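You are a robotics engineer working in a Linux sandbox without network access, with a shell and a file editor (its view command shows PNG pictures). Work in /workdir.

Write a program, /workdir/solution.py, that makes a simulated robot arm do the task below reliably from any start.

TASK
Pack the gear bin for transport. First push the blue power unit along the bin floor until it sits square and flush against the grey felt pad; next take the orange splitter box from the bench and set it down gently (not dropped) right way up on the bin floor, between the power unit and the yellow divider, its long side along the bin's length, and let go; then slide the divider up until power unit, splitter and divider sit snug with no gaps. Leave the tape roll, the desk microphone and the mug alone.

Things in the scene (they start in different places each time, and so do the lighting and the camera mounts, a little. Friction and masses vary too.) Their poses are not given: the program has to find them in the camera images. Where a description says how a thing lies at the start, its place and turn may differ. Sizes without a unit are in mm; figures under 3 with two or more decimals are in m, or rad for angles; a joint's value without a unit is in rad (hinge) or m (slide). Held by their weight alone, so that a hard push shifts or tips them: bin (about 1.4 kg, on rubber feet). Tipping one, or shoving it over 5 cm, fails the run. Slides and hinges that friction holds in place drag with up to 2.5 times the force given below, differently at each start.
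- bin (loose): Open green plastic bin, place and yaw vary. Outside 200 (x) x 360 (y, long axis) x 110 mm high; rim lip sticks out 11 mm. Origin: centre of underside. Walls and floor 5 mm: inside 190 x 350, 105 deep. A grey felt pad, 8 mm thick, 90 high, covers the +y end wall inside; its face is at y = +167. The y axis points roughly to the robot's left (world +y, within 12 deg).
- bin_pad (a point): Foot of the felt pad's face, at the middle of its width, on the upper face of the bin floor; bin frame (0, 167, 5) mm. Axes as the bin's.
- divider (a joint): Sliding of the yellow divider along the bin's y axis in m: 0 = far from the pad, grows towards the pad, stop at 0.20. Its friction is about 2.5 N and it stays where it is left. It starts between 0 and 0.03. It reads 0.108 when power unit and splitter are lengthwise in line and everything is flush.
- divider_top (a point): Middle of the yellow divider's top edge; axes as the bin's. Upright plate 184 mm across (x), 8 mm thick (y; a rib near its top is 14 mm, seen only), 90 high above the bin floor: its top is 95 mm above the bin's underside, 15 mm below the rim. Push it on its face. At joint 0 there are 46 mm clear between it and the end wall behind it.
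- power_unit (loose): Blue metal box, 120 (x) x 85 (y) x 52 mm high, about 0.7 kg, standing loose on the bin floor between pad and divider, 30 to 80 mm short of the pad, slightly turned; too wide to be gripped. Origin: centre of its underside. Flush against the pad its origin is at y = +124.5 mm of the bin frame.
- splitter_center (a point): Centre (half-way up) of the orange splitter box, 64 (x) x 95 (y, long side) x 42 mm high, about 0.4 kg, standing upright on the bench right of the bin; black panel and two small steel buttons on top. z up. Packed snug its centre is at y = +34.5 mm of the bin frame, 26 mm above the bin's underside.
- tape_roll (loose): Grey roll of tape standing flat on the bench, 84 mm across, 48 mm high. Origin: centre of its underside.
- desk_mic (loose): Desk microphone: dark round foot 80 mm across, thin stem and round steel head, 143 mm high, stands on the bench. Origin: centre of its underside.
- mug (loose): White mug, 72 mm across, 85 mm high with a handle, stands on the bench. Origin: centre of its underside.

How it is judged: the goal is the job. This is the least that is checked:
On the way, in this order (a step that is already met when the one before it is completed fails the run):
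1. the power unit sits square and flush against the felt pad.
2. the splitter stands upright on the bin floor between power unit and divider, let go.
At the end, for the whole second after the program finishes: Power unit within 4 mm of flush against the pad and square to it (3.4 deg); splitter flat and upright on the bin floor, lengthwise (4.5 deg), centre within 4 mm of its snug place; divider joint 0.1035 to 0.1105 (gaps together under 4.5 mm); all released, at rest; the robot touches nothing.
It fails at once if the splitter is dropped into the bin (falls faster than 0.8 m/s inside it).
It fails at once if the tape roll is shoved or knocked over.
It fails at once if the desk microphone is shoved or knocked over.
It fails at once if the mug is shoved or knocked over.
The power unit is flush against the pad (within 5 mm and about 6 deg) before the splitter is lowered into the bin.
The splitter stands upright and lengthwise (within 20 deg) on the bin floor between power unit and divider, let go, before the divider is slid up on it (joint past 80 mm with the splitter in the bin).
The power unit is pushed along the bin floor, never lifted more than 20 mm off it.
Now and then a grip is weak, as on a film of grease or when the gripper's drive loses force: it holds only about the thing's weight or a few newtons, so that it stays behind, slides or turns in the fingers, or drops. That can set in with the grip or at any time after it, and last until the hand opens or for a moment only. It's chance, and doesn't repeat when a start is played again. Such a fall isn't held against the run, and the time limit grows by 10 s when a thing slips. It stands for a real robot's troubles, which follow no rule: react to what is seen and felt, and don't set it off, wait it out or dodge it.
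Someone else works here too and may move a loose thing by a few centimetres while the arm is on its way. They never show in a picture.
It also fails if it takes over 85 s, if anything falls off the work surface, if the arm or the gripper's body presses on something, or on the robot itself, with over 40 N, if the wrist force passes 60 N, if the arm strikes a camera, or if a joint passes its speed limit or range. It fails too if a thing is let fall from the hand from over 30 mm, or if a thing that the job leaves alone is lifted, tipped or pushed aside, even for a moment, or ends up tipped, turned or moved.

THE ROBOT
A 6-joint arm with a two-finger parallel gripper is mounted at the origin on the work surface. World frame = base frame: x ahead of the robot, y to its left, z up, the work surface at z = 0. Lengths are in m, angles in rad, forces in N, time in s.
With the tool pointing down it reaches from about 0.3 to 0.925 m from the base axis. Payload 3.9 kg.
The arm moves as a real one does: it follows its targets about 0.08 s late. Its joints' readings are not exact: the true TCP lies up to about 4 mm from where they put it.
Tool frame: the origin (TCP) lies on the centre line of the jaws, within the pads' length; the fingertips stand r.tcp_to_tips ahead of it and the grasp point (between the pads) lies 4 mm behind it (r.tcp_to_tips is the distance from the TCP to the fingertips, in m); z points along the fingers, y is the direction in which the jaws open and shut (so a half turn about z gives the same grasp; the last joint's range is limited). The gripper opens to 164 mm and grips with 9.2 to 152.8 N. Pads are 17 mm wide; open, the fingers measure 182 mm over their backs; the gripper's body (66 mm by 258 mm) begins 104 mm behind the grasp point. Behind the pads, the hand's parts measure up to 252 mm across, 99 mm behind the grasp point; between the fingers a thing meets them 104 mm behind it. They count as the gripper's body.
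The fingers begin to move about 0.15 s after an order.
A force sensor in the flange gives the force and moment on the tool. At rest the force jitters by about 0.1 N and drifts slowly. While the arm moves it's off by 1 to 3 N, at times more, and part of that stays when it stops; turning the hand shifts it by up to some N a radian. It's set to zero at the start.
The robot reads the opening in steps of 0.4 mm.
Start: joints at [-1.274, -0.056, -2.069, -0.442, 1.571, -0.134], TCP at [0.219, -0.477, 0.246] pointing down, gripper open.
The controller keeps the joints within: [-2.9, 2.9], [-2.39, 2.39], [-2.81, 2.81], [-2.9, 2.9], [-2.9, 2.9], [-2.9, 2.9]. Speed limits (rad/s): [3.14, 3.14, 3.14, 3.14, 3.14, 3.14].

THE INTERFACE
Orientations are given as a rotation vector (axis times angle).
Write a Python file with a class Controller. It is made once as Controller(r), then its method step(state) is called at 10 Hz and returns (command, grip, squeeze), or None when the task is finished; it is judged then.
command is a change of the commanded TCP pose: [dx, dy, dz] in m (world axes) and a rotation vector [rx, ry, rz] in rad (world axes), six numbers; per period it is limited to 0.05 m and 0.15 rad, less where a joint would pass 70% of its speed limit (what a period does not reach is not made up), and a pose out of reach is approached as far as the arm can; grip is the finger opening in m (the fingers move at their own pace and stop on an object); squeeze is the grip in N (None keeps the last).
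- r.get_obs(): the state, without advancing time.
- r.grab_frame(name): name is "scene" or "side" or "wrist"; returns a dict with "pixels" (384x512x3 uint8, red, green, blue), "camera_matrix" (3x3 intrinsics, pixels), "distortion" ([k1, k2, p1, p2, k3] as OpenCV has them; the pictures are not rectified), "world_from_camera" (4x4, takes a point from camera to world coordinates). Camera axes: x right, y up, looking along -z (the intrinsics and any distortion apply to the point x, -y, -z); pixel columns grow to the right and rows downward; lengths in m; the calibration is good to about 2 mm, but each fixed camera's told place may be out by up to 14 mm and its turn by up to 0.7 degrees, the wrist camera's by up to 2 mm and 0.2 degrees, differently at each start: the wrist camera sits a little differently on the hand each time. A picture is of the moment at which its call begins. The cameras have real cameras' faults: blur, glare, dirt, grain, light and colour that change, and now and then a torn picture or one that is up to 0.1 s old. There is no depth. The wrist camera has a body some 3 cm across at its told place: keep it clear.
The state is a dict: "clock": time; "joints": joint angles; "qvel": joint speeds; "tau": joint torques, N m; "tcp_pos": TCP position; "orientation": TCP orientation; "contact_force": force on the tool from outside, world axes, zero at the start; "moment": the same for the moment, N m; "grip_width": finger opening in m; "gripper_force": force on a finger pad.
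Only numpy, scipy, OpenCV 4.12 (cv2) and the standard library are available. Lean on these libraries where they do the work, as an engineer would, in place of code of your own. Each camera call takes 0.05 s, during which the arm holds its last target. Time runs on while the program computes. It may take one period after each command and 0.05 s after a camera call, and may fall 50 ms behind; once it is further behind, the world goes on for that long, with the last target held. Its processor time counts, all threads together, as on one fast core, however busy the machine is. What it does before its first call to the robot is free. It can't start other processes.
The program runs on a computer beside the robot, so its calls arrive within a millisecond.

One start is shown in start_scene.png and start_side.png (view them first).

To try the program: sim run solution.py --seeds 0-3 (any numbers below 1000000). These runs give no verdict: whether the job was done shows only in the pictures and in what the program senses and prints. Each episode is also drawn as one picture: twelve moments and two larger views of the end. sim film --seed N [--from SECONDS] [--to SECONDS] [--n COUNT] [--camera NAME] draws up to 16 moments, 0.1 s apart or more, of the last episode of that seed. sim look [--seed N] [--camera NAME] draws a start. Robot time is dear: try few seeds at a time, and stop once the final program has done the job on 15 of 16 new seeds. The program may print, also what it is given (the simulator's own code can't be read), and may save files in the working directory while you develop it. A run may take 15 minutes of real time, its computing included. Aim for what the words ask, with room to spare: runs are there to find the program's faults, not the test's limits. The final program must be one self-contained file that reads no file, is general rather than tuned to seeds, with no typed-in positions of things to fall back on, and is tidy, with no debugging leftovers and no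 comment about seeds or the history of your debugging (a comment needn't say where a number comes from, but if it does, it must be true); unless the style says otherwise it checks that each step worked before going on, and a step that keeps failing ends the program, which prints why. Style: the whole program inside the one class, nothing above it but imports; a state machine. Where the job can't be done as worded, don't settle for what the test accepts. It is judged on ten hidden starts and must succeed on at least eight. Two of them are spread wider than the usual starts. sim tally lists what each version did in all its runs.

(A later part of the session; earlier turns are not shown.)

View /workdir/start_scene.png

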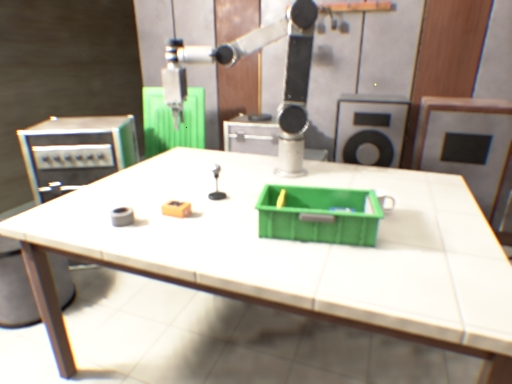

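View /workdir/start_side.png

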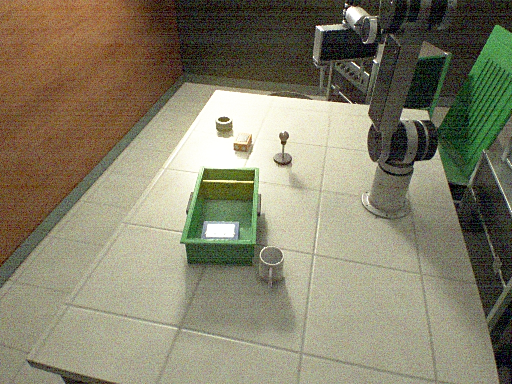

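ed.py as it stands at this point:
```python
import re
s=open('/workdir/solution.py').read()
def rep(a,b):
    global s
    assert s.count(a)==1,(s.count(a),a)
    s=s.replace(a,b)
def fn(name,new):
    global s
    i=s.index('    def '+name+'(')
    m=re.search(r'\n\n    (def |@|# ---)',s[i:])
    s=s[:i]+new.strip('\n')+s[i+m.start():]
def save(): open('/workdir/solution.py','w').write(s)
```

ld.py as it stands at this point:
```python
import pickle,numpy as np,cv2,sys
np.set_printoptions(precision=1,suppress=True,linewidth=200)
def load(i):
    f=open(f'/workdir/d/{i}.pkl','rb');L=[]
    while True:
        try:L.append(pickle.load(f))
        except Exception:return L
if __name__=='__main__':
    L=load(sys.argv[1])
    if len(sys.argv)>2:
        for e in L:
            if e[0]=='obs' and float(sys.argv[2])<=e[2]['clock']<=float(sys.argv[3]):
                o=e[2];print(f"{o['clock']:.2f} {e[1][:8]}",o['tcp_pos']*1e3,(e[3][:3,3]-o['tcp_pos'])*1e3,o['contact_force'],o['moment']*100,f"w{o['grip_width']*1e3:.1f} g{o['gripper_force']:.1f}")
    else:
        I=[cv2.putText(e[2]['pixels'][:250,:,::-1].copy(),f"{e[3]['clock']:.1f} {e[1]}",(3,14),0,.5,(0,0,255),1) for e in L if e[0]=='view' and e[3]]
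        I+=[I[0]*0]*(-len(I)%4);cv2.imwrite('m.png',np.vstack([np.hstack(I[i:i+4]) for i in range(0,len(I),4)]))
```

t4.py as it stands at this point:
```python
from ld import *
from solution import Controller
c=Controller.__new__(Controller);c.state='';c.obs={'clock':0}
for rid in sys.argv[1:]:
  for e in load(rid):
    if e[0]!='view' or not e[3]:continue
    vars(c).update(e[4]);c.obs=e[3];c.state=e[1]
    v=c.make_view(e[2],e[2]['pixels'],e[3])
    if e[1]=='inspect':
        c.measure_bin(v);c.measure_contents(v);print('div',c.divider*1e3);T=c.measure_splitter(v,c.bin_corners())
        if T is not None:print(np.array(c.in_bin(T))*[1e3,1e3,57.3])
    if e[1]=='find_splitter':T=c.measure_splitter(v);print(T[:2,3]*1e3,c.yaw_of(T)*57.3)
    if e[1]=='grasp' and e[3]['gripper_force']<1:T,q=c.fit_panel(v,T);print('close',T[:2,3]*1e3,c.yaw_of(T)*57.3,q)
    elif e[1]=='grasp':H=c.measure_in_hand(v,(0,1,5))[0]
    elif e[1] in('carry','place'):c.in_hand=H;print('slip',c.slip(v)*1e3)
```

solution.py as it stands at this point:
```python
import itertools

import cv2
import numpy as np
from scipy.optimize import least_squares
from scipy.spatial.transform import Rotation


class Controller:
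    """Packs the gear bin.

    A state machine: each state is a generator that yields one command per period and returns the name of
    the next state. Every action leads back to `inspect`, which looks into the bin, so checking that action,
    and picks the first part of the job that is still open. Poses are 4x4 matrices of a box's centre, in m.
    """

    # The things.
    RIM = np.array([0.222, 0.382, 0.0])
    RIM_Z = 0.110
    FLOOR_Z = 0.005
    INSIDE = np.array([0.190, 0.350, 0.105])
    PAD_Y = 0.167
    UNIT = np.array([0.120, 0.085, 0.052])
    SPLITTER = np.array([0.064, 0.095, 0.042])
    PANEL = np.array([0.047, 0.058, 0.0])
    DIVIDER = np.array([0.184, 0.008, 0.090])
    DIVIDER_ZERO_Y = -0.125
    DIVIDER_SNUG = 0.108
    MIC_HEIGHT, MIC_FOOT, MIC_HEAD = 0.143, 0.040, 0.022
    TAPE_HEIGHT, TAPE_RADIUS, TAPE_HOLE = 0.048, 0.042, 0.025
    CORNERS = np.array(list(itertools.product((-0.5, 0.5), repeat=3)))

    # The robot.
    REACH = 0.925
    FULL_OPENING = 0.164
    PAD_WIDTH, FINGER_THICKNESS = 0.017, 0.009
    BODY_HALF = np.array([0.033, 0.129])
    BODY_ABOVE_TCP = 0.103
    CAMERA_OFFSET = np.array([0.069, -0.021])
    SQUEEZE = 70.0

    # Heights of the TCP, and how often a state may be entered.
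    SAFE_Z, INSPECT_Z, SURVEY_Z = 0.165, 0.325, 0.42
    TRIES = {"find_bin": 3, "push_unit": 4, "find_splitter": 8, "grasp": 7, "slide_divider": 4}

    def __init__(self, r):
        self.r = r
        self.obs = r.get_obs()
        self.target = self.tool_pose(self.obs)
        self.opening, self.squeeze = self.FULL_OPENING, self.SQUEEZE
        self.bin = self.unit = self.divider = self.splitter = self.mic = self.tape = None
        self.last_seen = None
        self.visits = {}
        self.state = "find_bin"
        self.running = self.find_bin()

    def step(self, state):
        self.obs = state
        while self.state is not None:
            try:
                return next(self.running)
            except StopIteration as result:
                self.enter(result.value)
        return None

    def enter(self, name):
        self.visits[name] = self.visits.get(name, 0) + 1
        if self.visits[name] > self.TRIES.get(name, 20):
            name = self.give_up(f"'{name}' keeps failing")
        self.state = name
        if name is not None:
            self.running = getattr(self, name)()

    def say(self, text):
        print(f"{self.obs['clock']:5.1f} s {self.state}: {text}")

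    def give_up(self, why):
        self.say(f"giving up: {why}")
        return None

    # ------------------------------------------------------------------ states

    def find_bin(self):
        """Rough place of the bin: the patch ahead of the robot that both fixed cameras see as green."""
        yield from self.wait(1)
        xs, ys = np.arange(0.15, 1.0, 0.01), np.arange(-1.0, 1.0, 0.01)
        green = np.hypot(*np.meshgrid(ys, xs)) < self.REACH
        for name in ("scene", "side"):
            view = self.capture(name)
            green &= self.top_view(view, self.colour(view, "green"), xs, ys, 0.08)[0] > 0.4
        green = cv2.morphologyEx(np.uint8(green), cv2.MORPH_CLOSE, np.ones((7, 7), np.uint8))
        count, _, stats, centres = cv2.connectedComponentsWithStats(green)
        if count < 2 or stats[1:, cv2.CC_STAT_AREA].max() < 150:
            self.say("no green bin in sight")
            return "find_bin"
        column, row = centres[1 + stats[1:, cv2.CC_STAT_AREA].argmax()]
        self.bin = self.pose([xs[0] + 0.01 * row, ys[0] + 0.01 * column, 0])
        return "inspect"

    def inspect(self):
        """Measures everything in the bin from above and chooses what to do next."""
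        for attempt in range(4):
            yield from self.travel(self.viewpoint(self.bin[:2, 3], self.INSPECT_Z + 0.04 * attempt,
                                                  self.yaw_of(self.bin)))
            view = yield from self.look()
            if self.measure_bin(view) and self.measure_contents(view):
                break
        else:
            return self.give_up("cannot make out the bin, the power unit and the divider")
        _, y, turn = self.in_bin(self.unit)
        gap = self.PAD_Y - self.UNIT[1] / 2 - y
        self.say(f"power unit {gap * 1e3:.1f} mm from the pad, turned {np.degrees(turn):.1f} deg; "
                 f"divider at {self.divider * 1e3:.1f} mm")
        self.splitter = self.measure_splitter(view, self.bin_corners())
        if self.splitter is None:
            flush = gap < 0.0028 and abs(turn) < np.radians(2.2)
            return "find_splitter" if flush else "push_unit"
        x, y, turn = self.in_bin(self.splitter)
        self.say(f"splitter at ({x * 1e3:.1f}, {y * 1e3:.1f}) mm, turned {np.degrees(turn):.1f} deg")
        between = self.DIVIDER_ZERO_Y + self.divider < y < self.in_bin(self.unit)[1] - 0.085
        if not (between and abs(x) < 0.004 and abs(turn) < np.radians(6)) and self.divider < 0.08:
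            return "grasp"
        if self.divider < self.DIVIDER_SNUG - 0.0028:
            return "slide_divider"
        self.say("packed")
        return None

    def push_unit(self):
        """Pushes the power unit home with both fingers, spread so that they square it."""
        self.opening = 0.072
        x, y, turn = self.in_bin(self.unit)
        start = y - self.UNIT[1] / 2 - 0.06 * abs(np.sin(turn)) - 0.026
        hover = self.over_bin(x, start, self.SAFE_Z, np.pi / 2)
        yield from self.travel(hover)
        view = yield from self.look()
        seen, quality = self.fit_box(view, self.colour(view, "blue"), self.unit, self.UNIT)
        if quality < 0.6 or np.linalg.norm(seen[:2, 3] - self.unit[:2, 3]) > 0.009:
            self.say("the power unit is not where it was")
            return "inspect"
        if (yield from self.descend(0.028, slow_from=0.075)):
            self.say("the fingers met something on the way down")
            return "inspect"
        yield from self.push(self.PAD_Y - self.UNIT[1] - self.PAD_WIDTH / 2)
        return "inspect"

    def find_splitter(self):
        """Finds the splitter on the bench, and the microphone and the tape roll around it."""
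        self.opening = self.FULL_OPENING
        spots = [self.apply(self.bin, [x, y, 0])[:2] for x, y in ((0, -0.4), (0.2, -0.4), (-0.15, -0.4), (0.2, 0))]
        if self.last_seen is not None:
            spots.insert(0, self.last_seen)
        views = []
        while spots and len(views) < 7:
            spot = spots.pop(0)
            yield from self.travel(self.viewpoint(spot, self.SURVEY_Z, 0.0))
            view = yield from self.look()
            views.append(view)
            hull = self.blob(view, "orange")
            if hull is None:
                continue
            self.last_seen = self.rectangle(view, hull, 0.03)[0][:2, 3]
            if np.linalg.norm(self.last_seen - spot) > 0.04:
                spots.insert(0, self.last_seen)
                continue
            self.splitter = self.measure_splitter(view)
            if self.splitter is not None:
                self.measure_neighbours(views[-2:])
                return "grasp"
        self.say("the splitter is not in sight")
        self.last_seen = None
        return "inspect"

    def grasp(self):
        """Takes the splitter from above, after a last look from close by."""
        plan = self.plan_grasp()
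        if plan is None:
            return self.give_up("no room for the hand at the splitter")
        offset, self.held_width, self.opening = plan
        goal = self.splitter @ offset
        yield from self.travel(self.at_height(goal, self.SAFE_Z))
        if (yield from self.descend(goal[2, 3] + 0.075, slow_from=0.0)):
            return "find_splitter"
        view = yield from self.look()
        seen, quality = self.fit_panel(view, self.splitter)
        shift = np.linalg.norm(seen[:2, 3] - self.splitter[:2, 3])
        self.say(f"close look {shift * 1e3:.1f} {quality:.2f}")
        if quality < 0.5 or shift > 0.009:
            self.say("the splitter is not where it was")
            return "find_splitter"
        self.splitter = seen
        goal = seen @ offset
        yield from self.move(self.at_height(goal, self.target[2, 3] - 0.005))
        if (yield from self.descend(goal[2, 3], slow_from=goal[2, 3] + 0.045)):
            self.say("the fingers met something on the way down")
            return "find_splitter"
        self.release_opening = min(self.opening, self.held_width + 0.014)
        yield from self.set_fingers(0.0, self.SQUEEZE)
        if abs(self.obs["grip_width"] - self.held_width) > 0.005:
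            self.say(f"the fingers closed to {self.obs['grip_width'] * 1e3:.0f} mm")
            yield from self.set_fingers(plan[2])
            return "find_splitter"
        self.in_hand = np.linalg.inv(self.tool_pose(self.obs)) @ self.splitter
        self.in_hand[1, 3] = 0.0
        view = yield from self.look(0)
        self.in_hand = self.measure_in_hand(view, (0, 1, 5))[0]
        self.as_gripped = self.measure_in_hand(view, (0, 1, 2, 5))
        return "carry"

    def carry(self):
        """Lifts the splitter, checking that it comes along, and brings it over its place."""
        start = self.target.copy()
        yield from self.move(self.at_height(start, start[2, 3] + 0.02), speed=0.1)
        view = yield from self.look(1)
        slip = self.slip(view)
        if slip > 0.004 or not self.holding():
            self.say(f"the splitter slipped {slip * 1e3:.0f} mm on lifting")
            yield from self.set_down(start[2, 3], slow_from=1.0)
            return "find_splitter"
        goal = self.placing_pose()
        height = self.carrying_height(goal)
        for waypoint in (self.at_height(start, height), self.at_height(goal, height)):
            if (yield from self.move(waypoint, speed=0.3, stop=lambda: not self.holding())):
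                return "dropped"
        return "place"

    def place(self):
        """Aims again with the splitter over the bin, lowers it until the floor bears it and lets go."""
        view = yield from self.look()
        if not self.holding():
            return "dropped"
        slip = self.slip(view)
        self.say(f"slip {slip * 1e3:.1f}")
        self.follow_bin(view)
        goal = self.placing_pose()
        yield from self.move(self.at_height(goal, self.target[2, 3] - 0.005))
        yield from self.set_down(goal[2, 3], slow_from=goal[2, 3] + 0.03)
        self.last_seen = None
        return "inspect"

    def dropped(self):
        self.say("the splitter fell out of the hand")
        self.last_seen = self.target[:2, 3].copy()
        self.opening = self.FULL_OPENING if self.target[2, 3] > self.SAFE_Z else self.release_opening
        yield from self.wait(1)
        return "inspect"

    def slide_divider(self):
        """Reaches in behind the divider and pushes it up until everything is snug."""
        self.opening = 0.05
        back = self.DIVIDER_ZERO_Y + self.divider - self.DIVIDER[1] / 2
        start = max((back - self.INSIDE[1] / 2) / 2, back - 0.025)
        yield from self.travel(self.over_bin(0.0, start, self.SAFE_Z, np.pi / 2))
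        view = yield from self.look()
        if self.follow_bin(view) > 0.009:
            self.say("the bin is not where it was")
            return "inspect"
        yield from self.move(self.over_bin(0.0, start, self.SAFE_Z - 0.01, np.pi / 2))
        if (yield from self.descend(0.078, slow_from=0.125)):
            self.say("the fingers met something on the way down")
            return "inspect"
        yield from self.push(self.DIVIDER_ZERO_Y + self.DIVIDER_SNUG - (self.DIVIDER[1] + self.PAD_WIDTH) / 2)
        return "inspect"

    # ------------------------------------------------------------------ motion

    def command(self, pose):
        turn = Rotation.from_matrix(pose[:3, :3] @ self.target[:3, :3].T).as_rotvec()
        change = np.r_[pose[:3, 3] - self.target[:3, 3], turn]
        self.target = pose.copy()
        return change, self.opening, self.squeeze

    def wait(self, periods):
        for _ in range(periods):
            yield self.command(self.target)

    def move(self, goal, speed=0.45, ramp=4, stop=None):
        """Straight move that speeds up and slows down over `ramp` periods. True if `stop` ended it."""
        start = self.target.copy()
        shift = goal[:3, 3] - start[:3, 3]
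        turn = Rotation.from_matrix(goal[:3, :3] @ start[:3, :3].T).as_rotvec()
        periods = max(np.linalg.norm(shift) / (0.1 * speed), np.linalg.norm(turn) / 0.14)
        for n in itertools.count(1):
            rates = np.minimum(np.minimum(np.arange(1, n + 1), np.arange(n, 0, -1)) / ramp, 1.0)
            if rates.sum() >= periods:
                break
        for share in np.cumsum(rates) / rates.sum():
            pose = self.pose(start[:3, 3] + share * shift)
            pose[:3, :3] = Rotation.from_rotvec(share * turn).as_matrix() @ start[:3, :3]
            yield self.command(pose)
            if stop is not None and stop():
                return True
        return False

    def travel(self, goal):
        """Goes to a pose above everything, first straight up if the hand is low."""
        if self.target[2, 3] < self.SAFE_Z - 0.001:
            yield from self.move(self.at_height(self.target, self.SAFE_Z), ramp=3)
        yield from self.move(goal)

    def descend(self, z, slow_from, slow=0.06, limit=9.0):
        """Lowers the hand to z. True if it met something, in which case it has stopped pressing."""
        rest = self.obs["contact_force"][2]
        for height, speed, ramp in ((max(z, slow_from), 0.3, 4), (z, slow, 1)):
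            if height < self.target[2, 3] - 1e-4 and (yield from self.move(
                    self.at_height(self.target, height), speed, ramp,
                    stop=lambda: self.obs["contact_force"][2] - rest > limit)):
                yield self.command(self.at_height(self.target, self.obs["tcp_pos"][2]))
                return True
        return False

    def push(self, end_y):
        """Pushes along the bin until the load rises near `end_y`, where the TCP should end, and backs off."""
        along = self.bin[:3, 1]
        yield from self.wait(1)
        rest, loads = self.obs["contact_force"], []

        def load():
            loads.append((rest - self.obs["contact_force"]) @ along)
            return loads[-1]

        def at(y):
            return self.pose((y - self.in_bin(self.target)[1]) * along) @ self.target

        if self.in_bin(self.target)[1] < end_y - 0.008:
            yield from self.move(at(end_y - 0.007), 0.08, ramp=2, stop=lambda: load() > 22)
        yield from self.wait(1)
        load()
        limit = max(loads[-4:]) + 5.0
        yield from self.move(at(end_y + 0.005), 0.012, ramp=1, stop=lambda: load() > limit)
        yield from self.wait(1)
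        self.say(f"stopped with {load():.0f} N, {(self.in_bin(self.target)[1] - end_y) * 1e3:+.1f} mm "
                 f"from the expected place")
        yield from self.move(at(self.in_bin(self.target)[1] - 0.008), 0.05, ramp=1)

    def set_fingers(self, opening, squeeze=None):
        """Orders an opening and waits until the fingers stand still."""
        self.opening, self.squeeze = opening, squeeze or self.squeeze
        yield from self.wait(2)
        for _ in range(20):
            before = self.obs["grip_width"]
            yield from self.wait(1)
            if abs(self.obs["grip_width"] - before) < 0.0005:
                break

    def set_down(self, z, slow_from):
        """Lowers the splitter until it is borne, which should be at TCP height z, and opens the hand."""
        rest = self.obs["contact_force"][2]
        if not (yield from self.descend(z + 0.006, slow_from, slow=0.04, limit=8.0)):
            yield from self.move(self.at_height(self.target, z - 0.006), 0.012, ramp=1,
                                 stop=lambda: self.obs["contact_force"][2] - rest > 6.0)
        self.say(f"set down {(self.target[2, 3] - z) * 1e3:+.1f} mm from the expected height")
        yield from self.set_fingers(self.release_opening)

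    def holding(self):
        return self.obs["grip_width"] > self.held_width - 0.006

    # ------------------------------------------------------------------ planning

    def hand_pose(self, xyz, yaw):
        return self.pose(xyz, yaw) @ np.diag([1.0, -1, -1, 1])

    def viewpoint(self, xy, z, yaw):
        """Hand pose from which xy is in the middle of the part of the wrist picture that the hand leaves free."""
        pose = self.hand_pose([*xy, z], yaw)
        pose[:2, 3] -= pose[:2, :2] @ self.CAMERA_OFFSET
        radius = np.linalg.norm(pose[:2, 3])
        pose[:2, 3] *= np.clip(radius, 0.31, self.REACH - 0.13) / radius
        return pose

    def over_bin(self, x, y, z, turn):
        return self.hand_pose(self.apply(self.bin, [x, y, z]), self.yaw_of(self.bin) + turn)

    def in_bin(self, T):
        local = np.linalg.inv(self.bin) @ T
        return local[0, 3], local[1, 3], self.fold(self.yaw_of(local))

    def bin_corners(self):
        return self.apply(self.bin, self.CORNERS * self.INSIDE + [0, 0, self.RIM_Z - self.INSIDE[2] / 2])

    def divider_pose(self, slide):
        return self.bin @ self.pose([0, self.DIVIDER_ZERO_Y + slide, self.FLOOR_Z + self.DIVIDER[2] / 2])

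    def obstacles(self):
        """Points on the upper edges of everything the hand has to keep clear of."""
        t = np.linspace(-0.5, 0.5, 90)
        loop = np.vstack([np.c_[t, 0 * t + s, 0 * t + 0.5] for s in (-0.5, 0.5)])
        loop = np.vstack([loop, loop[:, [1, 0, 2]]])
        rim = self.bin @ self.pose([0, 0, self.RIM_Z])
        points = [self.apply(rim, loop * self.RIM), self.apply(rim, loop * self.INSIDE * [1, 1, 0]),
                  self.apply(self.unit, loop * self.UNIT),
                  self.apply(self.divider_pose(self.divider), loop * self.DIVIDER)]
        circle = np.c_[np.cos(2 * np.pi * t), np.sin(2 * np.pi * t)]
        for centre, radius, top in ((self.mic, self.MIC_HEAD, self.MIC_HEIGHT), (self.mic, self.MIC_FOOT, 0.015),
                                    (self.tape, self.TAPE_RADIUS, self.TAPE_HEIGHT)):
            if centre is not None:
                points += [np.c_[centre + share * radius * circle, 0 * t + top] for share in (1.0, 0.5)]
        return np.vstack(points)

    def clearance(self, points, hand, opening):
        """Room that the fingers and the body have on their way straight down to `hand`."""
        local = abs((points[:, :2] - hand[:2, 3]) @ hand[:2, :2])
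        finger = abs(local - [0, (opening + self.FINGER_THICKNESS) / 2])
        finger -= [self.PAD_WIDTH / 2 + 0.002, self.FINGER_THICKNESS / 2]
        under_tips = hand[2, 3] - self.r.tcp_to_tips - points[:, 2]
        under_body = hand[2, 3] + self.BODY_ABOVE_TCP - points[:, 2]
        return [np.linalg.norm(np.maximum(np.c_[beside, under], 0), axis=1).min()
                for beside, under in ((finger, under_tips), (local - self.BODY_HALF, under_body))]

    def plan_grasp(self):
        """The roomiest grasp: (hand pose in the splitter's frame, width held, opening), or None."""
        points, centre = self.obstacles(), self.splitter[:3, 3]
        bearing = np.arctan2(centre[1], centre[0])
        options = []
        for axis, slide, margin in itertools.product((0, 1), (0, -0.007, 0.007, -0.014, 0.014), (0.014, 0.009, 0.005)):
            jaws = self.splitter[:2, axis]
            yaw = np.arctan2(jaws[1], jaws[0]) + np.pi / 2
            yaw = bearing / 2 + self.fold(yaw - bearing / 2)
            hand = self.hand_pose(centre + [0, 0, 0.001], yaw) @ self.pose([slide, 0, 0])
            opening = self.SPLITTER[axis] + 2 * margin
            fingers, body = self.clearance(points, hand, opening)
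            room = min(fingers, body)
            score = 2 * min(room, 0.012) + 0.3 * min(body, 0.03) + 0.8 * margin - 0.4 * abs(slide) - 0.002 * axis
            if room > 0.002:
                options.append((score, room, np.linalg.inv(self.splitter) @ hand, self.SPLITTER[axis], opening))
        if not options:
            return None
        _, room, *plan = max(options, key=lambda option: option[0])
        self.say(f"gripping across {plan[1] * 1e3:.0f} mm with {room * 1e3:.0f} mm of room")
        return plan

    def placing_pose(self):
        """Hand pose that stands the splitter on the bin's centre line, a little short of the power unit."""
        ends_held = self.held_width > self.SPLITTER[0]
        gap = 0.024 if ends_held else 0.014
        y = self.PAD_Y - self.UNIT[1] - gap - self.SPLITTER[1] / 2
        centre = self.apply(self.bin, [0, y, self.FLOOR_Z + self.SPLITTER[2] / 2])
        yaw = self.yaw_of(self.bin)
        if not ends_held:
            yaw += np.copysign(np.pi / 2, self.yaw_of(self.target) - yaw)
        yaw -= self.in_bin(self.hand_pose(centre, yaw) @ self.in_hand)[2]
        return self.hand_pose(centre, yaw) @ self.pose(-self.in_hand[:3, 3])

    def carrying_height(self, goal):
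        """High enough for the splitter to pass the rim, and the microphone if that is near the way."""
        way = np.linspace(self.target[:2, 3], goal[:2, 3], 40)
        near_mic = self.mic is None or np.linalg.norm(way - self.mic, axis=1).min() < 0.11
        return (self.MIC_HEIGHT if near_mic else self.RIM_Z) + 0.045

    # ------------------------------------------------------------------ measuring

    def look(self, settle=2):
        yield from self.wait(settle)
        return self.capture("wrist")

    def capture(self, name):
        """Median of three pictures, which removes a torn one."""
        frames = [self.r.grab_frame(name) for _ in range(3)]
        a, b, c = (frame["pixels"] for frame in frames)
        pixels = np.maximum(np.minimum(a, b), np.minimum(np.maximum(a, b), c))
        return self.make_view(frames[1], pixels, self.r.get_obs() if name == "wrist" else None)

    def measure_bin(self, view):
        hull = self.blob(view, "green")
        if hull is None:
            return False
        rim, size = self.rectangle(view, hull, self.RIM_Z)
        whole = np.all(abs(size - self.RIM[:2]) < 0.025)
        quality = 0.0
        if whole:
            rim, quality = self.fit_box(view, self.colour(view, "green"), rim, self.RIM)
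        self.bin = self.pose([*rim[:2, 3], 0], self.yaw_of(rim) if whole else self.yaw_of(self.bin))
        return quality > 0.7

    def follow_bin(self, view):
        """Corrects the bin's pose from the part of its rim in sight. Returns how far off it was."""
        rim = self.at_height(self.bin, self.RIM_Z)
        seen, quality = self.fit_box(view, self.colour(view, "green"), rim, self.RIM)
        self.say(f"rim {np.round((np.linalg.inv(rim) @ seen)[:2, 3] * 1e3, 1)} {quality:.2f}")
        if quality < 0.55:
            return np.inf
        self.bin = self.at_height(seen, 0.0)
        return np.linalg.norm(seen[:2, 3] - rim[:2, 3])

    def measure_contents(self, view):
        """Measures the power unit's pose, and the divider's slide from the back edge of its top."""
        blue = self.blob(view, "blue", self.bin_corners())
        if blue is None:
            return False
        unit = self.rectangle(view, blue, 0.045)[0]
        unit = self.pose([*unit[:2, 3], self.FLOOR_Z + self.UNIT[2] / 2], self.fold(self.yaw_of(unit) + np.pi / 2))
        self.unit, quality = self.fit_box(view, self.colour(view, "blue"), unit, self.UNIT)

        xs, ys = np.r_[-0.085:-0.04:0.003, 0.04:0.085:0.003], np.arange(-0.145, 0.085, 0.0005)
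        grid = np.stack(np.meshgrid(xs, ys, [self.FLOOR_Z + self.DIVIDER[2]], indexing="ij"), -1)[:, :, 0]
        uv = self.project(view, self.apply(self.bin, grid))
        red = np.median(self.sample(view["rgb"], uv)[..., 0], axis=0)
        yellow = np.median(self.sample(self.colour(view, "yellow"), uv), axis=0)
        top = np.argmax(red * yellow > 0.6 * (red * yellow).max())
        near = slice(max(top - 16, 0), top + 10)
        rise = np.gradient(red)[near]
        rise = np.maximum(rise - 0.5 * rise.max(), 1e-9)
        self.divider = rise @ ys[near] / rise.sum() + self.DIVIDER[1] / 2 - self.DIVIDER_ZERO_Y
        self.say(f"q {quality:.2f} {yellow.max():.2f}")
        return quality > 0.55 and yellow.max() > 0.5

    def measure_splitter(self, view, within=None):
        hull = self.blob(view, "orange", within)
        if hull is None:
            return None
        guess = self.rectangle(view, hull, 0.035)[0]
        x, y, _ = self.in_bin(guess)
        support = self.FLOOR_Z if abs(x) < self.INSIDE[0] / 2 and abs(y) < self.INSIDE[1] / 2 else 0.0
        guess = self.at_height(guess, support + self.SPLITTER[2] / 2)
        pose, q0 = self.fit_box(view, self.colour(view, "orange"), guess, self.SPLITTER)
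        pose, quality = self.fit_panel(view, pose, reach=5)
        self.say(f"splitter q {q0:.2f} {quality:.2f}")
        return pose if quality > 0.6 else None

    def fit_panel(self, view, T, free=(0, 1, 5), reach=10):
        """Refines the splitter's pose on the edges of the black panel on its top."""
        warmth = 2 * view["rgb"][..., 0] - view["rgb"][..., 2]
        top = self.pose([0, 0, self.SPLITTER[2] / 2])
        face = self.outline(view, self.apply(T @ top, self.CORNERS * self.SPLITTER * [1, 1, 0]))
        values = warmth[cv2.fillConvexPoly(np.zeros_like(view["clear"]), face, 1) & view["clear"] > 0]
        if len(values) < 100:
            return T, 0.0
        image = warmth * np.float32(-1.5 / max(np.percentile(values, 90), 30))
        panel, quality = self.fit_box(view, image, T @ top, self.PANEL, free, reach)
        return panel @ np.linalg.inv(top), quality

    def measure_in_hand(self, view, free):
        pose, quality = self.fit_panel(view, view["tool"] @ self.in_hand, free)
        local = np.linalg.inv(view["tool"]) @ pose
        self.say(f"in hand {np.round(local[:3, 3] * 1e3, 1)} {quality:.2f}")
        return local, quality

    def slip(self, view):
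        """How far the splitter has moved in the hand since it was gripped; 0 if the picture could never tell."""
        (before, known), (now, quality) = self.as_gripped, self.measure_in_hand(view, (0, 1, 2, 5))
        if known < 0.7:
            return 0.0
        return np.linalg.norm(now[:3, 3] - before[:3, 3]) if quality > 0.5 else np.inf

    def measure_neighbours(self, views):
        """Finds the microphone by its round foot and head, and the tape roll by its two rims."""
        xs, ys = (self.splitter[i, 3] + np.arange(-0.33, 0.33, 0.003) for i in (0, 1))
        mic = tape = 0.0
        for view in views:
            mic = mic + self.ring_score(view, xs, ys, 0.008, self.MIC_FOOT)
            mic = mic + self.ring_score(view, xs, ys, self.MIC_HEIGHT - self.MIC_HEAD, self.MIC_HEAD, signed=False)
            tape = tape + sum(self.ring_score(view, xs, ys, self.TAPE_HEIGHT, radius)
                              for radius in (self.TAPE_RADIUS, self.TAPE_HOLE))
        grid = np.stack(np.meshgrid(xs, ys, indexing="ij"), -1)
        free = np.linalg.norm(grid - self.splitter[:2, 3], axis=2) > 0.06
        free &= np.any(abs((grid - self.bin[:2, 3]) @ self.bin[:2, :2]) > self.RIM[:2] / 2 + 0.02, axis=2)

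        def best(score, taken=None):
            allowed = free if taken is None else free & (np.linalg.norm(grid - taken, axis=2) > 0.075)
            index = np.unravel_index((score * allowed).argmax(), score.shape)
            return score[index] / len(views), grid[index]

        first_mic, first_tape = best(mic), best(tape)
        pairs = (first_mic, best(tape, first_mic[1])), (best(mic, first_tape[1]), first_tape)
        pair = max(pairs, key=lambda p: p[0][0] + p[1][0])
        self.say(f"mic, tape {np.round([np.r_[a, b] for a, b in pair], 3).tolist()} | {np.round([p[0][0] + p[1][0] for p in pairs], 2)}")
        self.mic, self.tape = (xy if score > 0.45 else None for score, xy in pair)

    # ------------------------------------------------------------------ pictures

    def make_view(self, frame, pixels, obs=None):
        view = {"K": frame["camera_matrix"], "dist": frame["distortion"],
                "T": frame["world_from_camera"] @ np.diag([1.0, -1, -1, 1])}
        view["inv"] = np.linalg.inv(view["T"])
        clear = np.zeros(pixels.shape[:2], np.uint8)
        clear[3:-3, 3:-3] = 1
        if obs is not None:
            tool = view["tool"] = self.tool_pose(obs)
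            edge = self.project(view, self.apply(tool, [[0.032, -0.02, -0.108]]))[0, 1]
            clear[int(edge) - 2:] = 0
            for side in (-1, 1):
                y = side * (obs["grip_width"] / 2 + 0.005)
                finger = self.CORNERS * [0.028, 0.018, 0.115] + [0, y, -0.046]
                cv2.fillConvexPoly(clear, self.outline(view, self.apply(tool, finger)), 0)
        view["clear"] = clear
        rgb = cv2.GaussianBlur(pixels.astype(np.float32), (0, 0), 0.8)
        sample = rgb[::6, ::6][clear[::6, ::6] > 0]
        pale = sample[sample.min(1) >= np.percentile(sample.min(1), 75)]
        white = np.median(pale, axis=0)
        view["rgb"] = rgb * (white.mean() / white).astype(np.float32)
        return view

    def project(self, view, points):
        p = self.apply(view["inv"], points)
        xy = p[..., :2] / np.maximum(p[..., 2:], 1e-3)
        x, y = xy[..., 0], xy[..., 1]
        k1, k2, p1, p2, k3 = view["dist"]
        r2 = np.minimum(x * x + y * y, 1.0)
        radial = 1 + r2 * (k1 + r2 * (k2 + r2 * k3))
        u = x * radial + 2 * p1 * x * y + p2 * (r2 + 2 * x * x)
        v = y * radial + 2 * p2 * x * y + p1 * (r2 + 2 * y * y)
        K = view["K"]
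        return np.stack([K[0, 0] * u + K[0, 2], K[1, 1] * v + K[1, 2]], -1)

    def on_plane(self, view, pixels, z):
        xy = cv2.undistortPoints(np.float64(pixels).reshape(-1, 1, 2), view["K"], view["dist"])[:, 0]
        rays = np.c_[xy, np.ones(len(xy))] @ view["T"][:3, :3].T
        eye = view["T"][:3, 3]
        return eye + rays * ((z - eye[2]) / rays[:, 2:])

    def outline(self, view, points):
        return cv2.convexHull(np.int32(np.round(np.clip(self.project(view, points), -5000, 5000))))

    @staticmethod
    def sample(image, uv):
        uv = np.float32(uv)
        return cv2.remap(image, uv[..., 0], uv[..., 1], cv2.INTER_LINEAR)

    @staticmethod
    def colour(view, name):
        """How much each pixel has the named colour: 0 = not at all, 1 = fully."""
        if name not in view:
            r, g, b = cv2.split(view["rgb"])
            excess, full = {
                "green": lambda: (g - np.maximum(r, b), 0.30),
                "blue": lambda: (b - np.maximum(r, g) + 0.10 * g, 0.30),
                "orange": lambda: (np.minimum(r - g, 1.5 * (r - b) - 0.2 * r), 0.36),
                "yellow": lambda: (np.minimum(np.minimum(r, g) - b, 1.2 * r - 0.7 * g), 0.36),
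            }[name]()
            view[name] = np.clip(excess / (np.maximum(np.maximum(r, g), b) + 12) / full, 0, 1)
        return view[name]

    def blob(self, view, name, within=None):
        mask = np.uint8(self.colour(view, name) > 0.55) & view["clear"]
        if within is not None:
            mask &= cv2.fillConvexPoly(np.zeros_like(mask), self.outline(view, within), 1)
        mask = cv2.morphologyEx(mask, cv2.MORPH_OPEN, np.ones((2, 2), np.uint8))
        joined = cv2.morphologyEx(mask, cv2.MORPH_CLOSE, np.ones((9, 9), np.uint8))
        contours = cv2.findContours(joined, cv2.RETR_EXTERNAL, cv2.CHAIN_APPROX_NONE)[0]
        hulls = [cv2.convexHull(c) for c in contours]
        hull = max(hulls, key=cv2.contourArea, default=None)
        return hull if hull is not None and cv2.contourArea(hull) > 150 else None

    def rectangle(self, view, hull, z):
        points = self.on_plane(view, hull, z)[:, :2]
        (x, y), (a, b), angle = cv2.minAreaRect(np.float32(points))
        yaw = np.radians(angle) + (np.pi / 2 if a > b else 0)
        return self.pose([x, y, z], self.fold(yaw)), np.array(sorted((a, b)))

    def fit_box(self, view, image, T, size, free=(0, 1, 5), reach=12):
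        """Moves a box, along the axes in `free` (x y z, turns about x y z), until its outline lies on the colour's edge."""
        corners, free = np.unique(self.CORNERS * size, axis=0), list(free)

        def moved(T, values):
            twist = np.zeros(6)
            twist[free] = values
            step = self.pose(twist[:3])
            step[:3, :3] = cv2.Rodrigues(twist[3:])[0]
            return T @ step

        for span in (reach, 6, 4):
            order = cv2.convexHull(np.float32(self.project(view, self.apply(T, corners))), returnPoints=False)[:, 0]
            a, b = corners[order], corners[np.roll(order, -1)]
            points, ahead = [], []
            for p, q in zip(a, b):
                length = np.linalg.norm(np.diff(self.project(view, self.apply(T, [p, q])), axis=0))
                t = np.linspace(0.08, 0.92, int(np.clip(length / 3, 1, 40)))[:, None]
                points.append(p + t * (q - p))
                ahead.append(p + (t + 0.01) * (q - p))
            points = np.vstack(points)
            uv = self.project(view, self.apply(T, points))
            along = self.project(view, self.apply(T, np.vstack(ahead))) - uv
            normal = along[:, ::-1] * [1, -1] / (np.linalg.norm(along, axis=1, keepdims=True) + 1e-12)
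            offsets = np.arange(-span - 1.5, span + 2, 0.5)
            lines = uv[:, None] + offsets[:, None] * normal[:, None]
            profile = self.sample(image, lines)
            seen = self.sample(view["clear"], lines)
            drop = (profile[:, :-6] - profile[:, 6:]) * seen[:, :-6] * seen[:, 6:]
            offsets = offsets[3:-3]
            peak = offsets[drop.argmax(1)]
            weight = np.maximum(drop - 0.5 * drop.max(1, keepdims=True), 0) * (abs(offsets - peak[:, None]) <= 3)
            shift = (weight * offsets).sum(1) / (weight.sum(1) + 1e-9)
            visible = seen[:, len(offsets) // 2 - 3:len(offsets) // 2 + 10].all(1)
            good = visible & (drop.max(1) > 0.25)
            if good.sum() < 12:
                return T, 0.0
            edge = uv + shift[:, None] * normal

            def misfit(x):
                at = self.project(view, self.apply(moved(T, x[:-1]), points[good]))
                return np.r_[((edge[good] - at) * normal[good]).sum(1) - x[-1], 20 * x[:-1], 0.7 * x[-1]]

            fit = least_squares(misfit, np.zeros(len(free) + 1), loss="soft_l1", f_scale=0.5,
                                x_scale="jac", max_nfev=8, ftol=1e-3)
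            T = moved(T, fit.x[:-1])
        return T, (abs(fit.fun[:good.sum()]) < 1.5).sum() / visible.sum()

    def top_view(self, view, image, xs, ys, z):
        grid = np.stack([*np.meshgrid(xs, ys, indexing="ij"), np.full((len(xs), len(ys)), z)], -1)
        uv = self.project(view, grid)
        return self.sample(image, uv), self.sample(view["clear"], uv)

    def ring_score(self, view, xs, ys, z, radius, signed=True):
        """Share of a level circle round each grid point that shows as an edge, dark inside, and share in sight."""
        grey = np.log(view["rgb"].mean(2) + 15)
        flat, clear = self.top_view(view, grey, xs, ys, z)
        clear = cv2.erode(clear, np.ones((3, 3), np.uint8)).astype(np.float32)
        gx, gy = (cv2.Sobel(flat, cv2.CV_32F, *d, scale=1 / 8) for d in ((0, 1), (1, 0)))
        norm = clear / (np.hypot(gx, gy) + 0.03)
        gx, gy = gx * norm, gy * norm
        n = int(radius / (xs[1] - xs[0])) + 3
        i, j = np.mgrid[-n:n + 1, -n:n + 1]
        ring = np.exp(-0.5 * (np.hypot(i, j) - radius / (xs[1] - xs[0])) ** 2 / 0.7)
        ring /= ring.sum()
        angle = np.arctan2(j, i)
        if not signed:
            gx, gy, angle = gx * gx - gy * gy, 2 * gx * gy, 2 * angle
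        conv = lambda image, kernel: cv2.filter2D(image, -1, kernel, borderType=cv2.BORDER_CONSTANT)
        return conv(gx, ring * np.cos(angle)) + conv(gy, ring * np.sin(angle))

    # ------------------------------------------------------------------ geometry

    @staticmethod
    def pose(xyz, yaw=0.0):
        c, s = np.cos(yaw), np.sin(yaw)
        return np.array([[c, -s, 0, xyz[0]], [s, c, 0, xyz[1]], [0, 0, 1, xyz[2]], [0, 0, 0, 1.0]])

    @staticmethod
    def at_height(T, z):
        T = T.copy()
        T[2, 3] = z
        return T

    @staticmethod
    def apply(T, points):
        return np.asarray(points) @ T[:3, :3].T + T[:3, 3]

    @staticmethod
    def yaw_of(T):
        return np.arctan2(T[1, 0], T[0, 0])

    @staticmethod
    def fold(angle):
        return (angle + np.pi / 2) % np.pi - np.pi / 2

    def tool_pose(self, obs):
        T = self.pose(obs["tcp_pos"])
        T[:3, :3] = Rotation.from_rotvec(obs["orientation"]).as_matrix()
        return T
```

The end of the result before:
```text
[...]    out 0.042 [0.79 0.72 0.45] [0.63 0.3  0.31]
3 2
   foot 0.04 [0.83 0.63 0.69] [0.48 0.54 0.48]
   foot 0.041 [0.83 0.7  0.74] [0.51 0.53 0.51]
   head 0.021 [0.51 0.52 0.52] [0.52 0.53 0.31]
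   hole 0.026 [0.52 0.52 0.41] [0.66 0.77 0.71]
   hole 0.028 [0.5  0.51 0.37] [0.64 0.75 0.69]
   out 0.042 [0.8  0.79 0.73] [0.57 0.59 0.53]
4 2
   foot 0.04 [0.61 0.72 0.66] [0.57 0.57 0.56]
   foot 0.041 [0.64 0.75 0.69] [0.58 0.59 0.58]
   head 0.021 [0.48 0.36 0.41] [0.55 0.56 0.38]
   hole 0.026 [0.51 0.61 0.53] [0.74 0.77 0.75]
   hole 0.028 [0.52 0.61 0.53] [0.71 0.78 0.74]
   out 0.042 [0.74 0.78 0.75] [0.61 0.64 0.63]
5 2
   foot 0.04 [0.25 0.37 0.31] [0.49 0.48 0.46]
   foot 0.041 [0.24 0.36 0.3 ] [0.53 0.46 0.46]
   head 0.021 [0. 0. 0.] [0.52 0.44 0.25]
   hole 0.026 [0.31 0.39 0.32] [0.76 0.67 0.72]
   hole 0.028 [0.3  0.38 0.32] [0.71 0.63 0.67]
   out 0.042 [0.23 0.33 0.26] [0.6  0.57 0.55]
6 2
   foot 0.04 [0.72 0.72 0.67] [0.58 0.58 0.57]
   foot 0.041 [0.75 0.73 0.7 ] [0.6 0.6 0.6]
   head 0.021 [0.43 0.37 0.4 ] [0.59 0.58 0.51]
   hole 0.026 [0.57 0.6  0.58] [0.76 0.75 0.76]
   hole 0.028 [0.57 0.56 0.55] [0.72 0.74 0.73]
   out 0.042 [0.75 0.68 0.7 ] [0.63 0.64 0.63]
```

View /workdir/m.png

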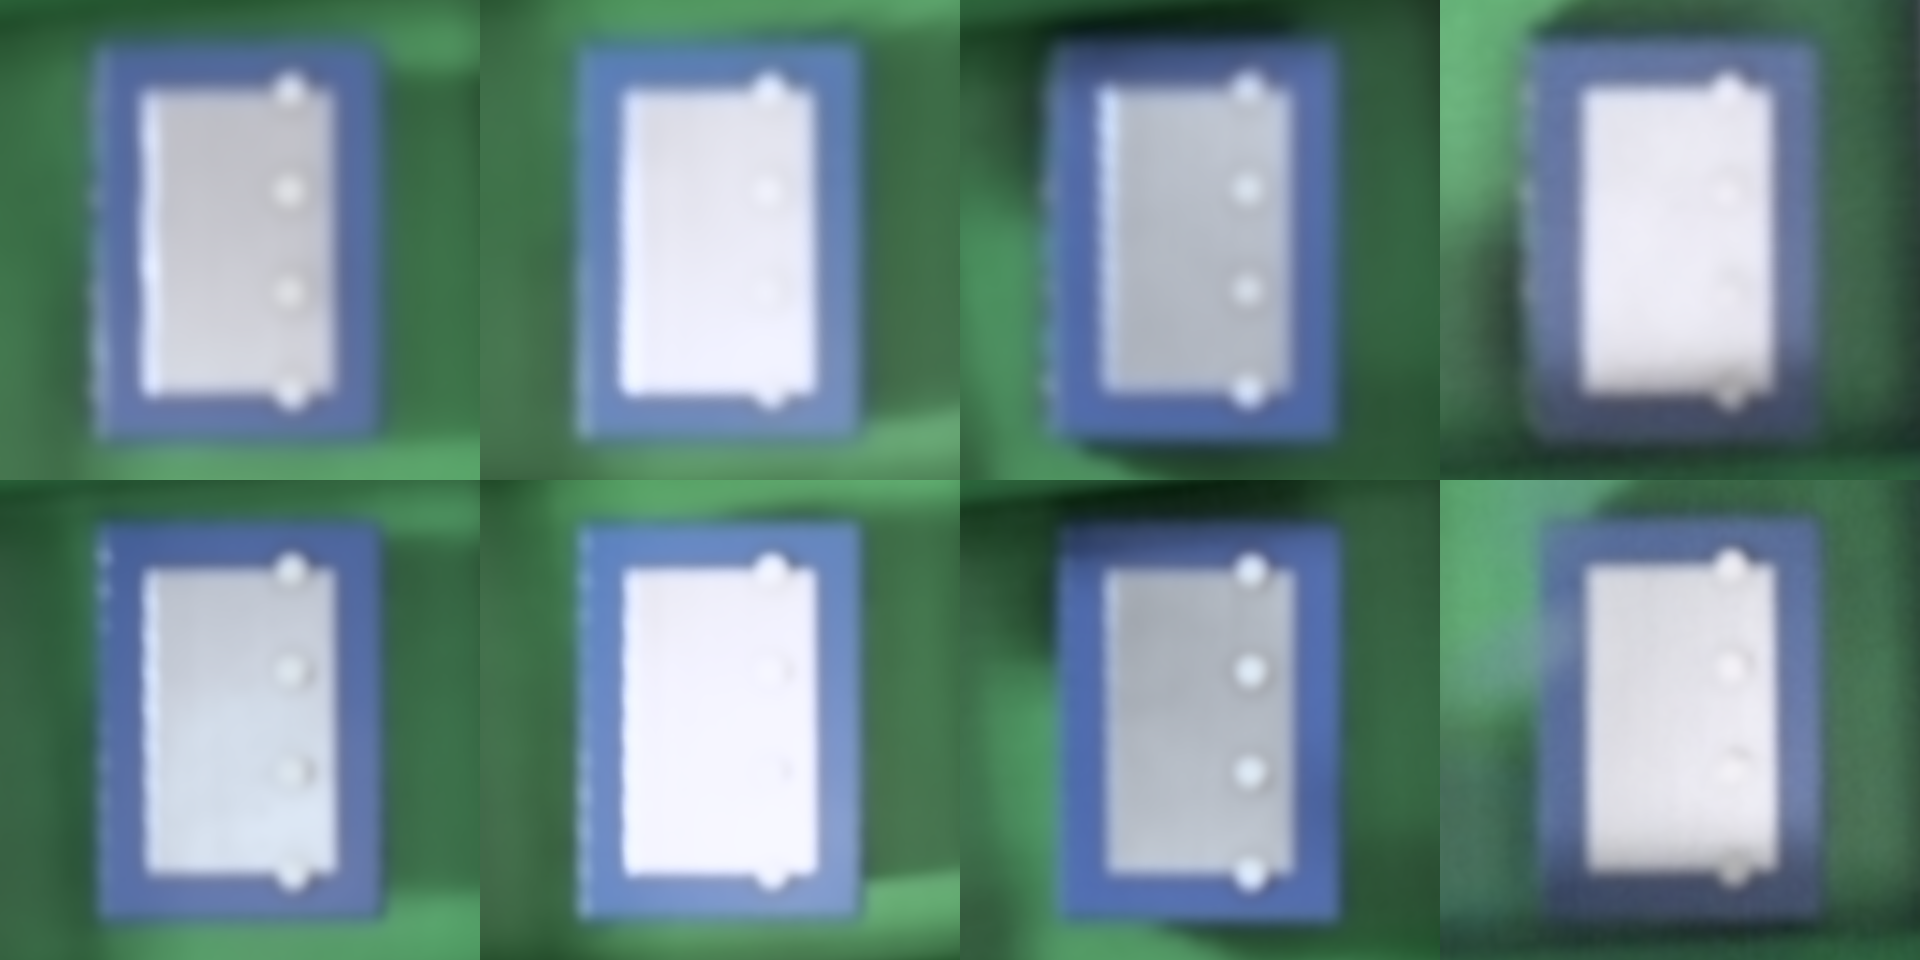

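```bash
cd /workdir; python3 - <<'E'
from ed import *
import ed
rep("    SPLITTER = np","    PLATE = np.array([0.091, 0.057, 0.0])\n    SPLITTER = np")
rep("0.048, 0.042, 0.025","0.048, 0.042, 0.026")
rep("    SQUEEZE = 70.0","    SQUEEZE, LIGHT_SQUEEZE = 70.0, 16.0")
fn('find_bin','''
    def find_bin(self):
        """Rough place of the bin: the patch ahead of the robot that the fixed cameras see as greenest."""
        yield from self.wait(1)
        xs, ys = np.arange(0.15, 1.0, 0.01), np.arange(-1.0, 1.0, 0.01)
        views = [self.capture(name) for name in ("scene", "side")]
        green = np.mean([self.top_view(v, self.colour(v, "green"), xs, ys, 0.07)[0] for v in views], axis=0)
        green = cv2.GaussianBlur(green, (0, 0), sigmaX=10, sigmaY=7) * (np.hypot(*np.meshgrid(ys, xs)) < self.REACH)
        if green.max() < 0.15:
            self.say("no green bin in sight")
            return "find_bin"
        row, column = np.unravel_index(green.argmax(), green.shape)
        self.bin = self.pose([xs[row], ys[column], 0])
        return "inspect"
''')
rep('self.fit_box(view, self.colour(view, "blue"), self.unit, self.UNIT)','self.fit_plate(view, self.unit)')
rep("self.descend(0.028, slow_from=0.075)","self.descend(0.028, past=self.FLOOR_Z + self.UNIT[2])")
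rep('''        if (yield from self.descend(goal[2, 3] + 0.075, slow_from=0.0)):
            return "find_splitter"
''','''        if (yield from self.descend(goal[2, 3] + 0.075)):
            self.say("the hand met something on the way down")
            return "find_splitter"
''')
rep("self.descend(goal[2, 3], slow_from=goal[2, 3] + 0.045)","self.descend(goal[2, 3], past=seen[2, 3] + self.SPLITTER[2] / 2)")
rep("self.set_down(start[2, 3], slow_from=1.0)","self.set_down(start[2, 3])")
rep("self.set_down(goal[2, 3], slow_from=goal[2, 3] + 0.03)","self.set_down(goal[2, 3])")
rep("self.descend(0.078, slow_from=0.125)","self.descend(0.078, past=self.FLOOR_Z + self.DIVIDER[2])")
fn('descend','''
    def lower(self, stages, limit):
        """Goes down through (height, speed) stages. True if the hand met something; it then stops pressing."""
        rest = self.obs["contact_force"][2]
        for z, speed in stages:
            if z < self.target[2, 3] - 1e-4 and (yield from self.move(
                    self.at_height(self.target, z), speed, ramp=3 if speed > 0.1 else 1,
                    stop=lambda: self.obs["contact_force"][2] - rest > limit + 20 * speed)):
                yield self.command(self.at_height(self.target, self.obs["tcp_pos"][2]))
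                return True
        return False

    def descend(self, z, past=None):
        """Lowers the empty hand to z, slowly while the fingertips pass the top of what they could land on."""
        if past is None:
            return (yield from self.lower([(z, 0.25)], 7.0))
        level = past + self.r.tcp_to_tips
        return (yield from self.lower([(level + 0.005, 0.25), (max(level - 0.006, z), 0.025), (z, 0.09)], 7.0))
''')
fn('set_down','''
    def set_down(self, z):
        """Lowers the splitter until it is borne, which should be at TCP height z, and opens the hand.

        The last stretch is done with a light grip, so that a splitter that hangs low or askew yields."""
        if not (yield from self.lower([(z + 0.04, 0.25)], 6.0)):
            self.squeeze = self.LIGHT_SQUEEZE
            yield from self.lower([(z + 0.005, 0.045), (z - 0.006, 0.012)], 3.5)
        self.say(f"set down {(self.target[2, 3] - z) * 1e3:+.1f} mm from the expected height")
        yield from self.set_fingers(self.release_opening)
''')
rep('''            yaw = bearing / 2 + self.fold(yaw - bearing / 2)
''','''            handy = bearing / 2 if axis == 1 else bearing - 0.35
            yaw = handy + self.fold(yaw - handy)
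''')
rep('''        yaw = self.yaw_of(self.bin)
        if not ends_held:
            yaw += np.copysign(np.pi / 2, self.yaw_of(self.target) - yaw)
''','''        yaw = self.yaw_of(self.bin) - (0 if ends_held else np.pi / 2)
''')
fn('follow_bin','''
    def follow_bin(self, view):
        """Corrects the bin's pose from close by: across by its long rims, along by the divider.

        Returns how far off it was."""
        before = self.bin
        rim, quality = self.fit_box(view, self.colour(view, "green"), self.at_height(before, self.RIM_Z),
                                    self.RIM, (0, 5))
        if quality < 0.5:
            return np.inf
        self.bin = self.at_height(rim, 0.0)
        slide = self.measure_divider(view)
        if slide is not None:
            self.bin = self.bin @ self.pose([0, slide - self.divider, 0])
        self.say(f"rim {np.round((np.linalg.inv(before) @ self.bin)[:2, 3] * 1e3, 1)} {quality:.2f} {slide}")
        return np.linalg.norm(self.bin[:2, 3] - before[:2, 3])
''')
fn('measure_contents','''
    def measure_contents(self, view):
        """Measures the power unit and the divider. False if one of them cannot be made out."""
        blue = self.blob(view, "blue", self.bin_corners())
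        if blue is None:
            return False
        unit = self.rectangle(view, blue, 0.045)[0]
        unit = self.pose([*unit[:2, 3], self.FLOOR_Z + self.UNIT[2] / 2], self.fold(self.yaw_of(unit) + np.pi / 2))
        unit, quality = self.fit_plate(view, unit)
        slide = self.measure_divider(view)
        self.say(f"q {quality:.2f}")
        if quality < 0.55 or slide is None:
            return False
        self.unit, self.divider = unit, slide
        return True

    def measure_divider(self, view):
        """The divider's slide, from the back edge of its top on either side of the rib, or None."""
        xs, ys = np.r_[-0.085:-0.04:0.003, 0.04:0.085:0.003], np.arange(-0.145, 0.085, 0.0005)
        grid = np.stack(np.meshgrid(xs, ys, [self.FLOOR_Z + self.DIVIDER[2]], indexing="ij"), -1)[:, :, 0]
        uv = self.project(view, self.apply(self.bin, grid))
        hidden = self.sample(view["clear"], uv) == 0
        red, yellow = (np.ma.median(np.ma.array(self.sample(image, uv), mask=hidden), axis=0)
                       for image in (view["rgb"][..., 0].copy(), self.colour(view, "yellow")))
        strength = (red * yellow).filled(0)
        top = np.argmax(strength > 0.6 * strength.max())
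        near = slice(max(top - 16, 0), top + 10)
        if yellow.filled(0).max() < 0.5 or np.ma.is_masked(red[near]):
            return None
        rise = np.gradient(red[near].data)
        rise = np.maximum(rise - 0.5 * rise.max(), 1e-9)
        return rise @ ys[near] / rise.sum() + self.DIVIDER[1] / 2 - self.DIVIDER_ZERO_Y
''')
fn('fit_panel','''
    def fit_plate(self, view, T):
        """Refines the power unit's pose on the bright plate on its top."""
        return self.fit_top(view, view["rgb"][..., 0], 1, T, self.UNIT, self.PLATE, (0, 1, 5), 10)

    def fit_panel(self, view, T, free=(0, 1, 5), reach=10):
        """Refines the splitter's pose on the black panel on its top."""
        warmth = 2 * view["rgb"][..., 0] - view["rgb"][..., 2]
        return self.fit_top(view, warmth, -1, T, self.SPLITTER, self.PANEL, free, reach)

    def fit_top(self, view, image, sign, T, size, patch, free, reach):
        """Fits a patch in the middle of a box's top that is brighter (sign 1) or darker (-1) than the rest."""
        top = self.pose([0, 0, size[2] / 2])
        face = self.outline(view, self.apply(T @ top, self.CORNERS * size * [1, 1, 0]))
        values = image[cv2.fillConvexPoly(np.zeros_like(view["clear"]), face, 1) & view["clear"] > 0]
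        if len(values) < 100:
            return T, 0.0
        image = image * np.float32(1.5 * sign / max(np.percentile(values, 90), 30))
        fitted, quality = self.fit_box(view, image, T @ top, patch, free, reach)
        return fitted @ np.linalg.inv(top), quality
''')
i=ed.s.index("        mic = tape = 0.0");j=ed.s.index("        grid = np.stack(np.meshgrid(xs, ys, indexing=\"ij\"), -1)\n        free")
ed.s=ed.s[:i]+'''        mic = self.ring_score(views, xs, ys, 0.008, self.MIC_FOOT + 0.001)
        tape = self.ring_score(views, xs, ys, self.TAPE_HEIGHT, self.TAPE_HOLE)
'''+ed.s[j:]
rep("by its round foot and head, and the tape roll by its two rims","by its round foot and the tape roll by its hole")
rep("score[index] / len(views)","score[index]");rep("score > 0.45","score > 0.5")
fn('ring_score','''
    def ring_score(self, views, xs, ys, z, radius):
        """For each grid point, how much of a level circle round it shows as an edge that is dark inside."""
        cells = radius / (xs[1] - xs[0])
        i, j = np.mgrid[-int(cells) - 3:int(cells) + 4, -int(cells) - 3:int(cells) + 4]
        ring = np.exp(-(np.hypot(i, j) - cells) ** 2 / 1.4)
        ring /= ring.sum()
        edges = np.zeros((3, len(xs), len(ys)), np.float32)
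        for view in views:
            flat, clear = self.top_view(view, np.log(view["rgb"].mean(2) + 15), xs, ys, z)
            clear = cv2.erode(clear, np.ones((3, 3), np.uint8))
            gx, gy = (cv2.Sobel(flat, cv2.CV_32F, *order, scale=1 / 8) for order in ((0, 1), (1, 0)))
            length = np.hypot(gx, gy) + 0.03
            edges += clear * np.array([gx / length, gy / length, np.ones_like(gx)])
        kernels = ring * np.cos(np.arctan2(j, i)), ring * np.sin(np.arctan2(j, i)), ring
        along_x, along_y, in_sight = (cv2.filter2D(image, -1, kernel, borderType=cv2.BORDER_CONSTANT)
                                      for image, kernel in zip(edges, kernels))
        return (along_x + along_y) / np.maximum(in_sight, 1.0)
''')
rep('''(b - np.maximum(r, g) + 0.10 * g, 0.30)''','''(np.minimum(b - r, 2 * (b - g) + 0.1 * g), 0.46)''')
save()
E
cat > t4.py <<'E'
from ld import *
from solution import Controller
c=Controller.__new__(Controller);c.state='';c.obs={'clock':0}
for rid in sys.argv[1:]:
  vs=[];n=0
  for e in load(rid):
    if e[0]!='view' or not e[3]:continue
    vars(c).update(e[4]);c.obs=e[3];c.state=e[1]
    v=c.make_view(e[2],e[2]['pixels'],e[3])
    if e[1]=='inspect' and n<3:
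        n+=1;c.measure_bin(v);c.measure_contents(v);print('div %.1f'%(c.divider*1e3),np.array(c.in_bin(c.unit))*[1e3,1e3,57.3]);d=c.divider
    if e[1]=='find_splitter':
        vs.append(v);c.splitter=c.measure_splitter(v);c.measure_neighbours(vs[-2:])
    if e[1]=='push_unit':T,q=c.fit_plate(v,c.unit);print('close',(T-c.unit)[:2,3]*1e3,q)
    if e[1] in('place','slide_divider'):
        c.divider=d;c.follow_bin(v)
        if e[1]!='place':break
E
python3 t4.py r8396648272 r8396856252 r8396660480
```

```text
  2.6 s inspect: q 0.96
div 12.0 [ 4.  61.3 -4.9]
close [-0.6 -0.8] 0.9320388349514563
 10.8 s inspect: q 0.93
div 12.4 [  0.1 122.7   0.1]
 12.5 s find_splitter: splitter q 0.98 1.00
 12.5 s find_splitter: mic, tape [[0.645, 0.436, -0.199], [0.746, 0.508, -0.382]] | [1.4 1.4]
 13.5 s find_splitter: splitter q 1.00 1.00
 13.5 s find_splitter: mic, tape [[0.684, 0.437, -0.205], [0.761, 0.509, -0.382]] | [1.5 1.5]
 20.6 s place: rim [-0.  -0.3] 0.82 0.012141025415516205
 24.9 s inspect: q 0.93
div 12.5 [  0.2 122.8  -0.1]
 26.8 s slide_divider: rim [-0.4 -0.7] 1.00 0.01187122874913571
  2.5 s inspect: q 0.91
div 24.2 [-14.1  62.6  -6.5]
close [-1.2  0.8] 0.9223300970873787
 10.7 s inspect: q 0.91
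div 23.9 [-19.2 123.8   0.3]
 12.3 s find_splitter: splitter q 0.85 1.00
 12.3 s find_splitter: mic, tape [[0.275, 0.472, -0.361], [0.749, 0.46, -0.217]] | [1. 1.]
 13.4 s find_splitter: splitter q 0.97 1.00
 13.4 s find_splitter: mic, tape [[0.606, 0.648, -0.225], [0.714, 0.462, -0.216]] | [1.3 1.3]
 22.3 s place: rim [-2.3  0.1] 0.87 0.02399735205593667
 27.6 s inspect: q 0.93
div 23.9 [-19.5 123.7   0.3]
 29.4 s slide_divider: rim [-2.   1.3] 0.86 0.025202531392405206
  2.5 s inspect: q 0.95
div 13.8 [16.1 76.3 -2.6]
close [ 0.2 -1.7] 0.9223300970873787
 10.5 s inspect: q 0.91
div 13.9 [ 14.  125.    0.2]
 12.2 s find_splitter: splitter q 0.00 0.00
Traceback (most recent call last):
  File "/workdir/t4.py", line 13, in <module>
    vs.append(v);c.splitter=c.measure_splitter(v);c.measure_neighbours(vs[-2:])
                                                  ~~~~~~~~~~~~~~~~~~~~^^^^^^^^^
  File "/workdir/solution.py", line 576, in measure_neighbours
    xs, ys = (self.splitter[i, 3] + np.arange(-0.33, 0.33, 0.003) for i in (0, 1))
    ^^^^^^
  File "/workdir/solution.py", line 576, in <genexpr>
    xs, ys = (self.splitter[i, 3] + np.arange(-0.33, 0.33, 0.003) for i in (0, 1))
              ~~~~~~~~~~~~~^^^^^^
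TypeError: 'NoneType' object is not subscriptable
```

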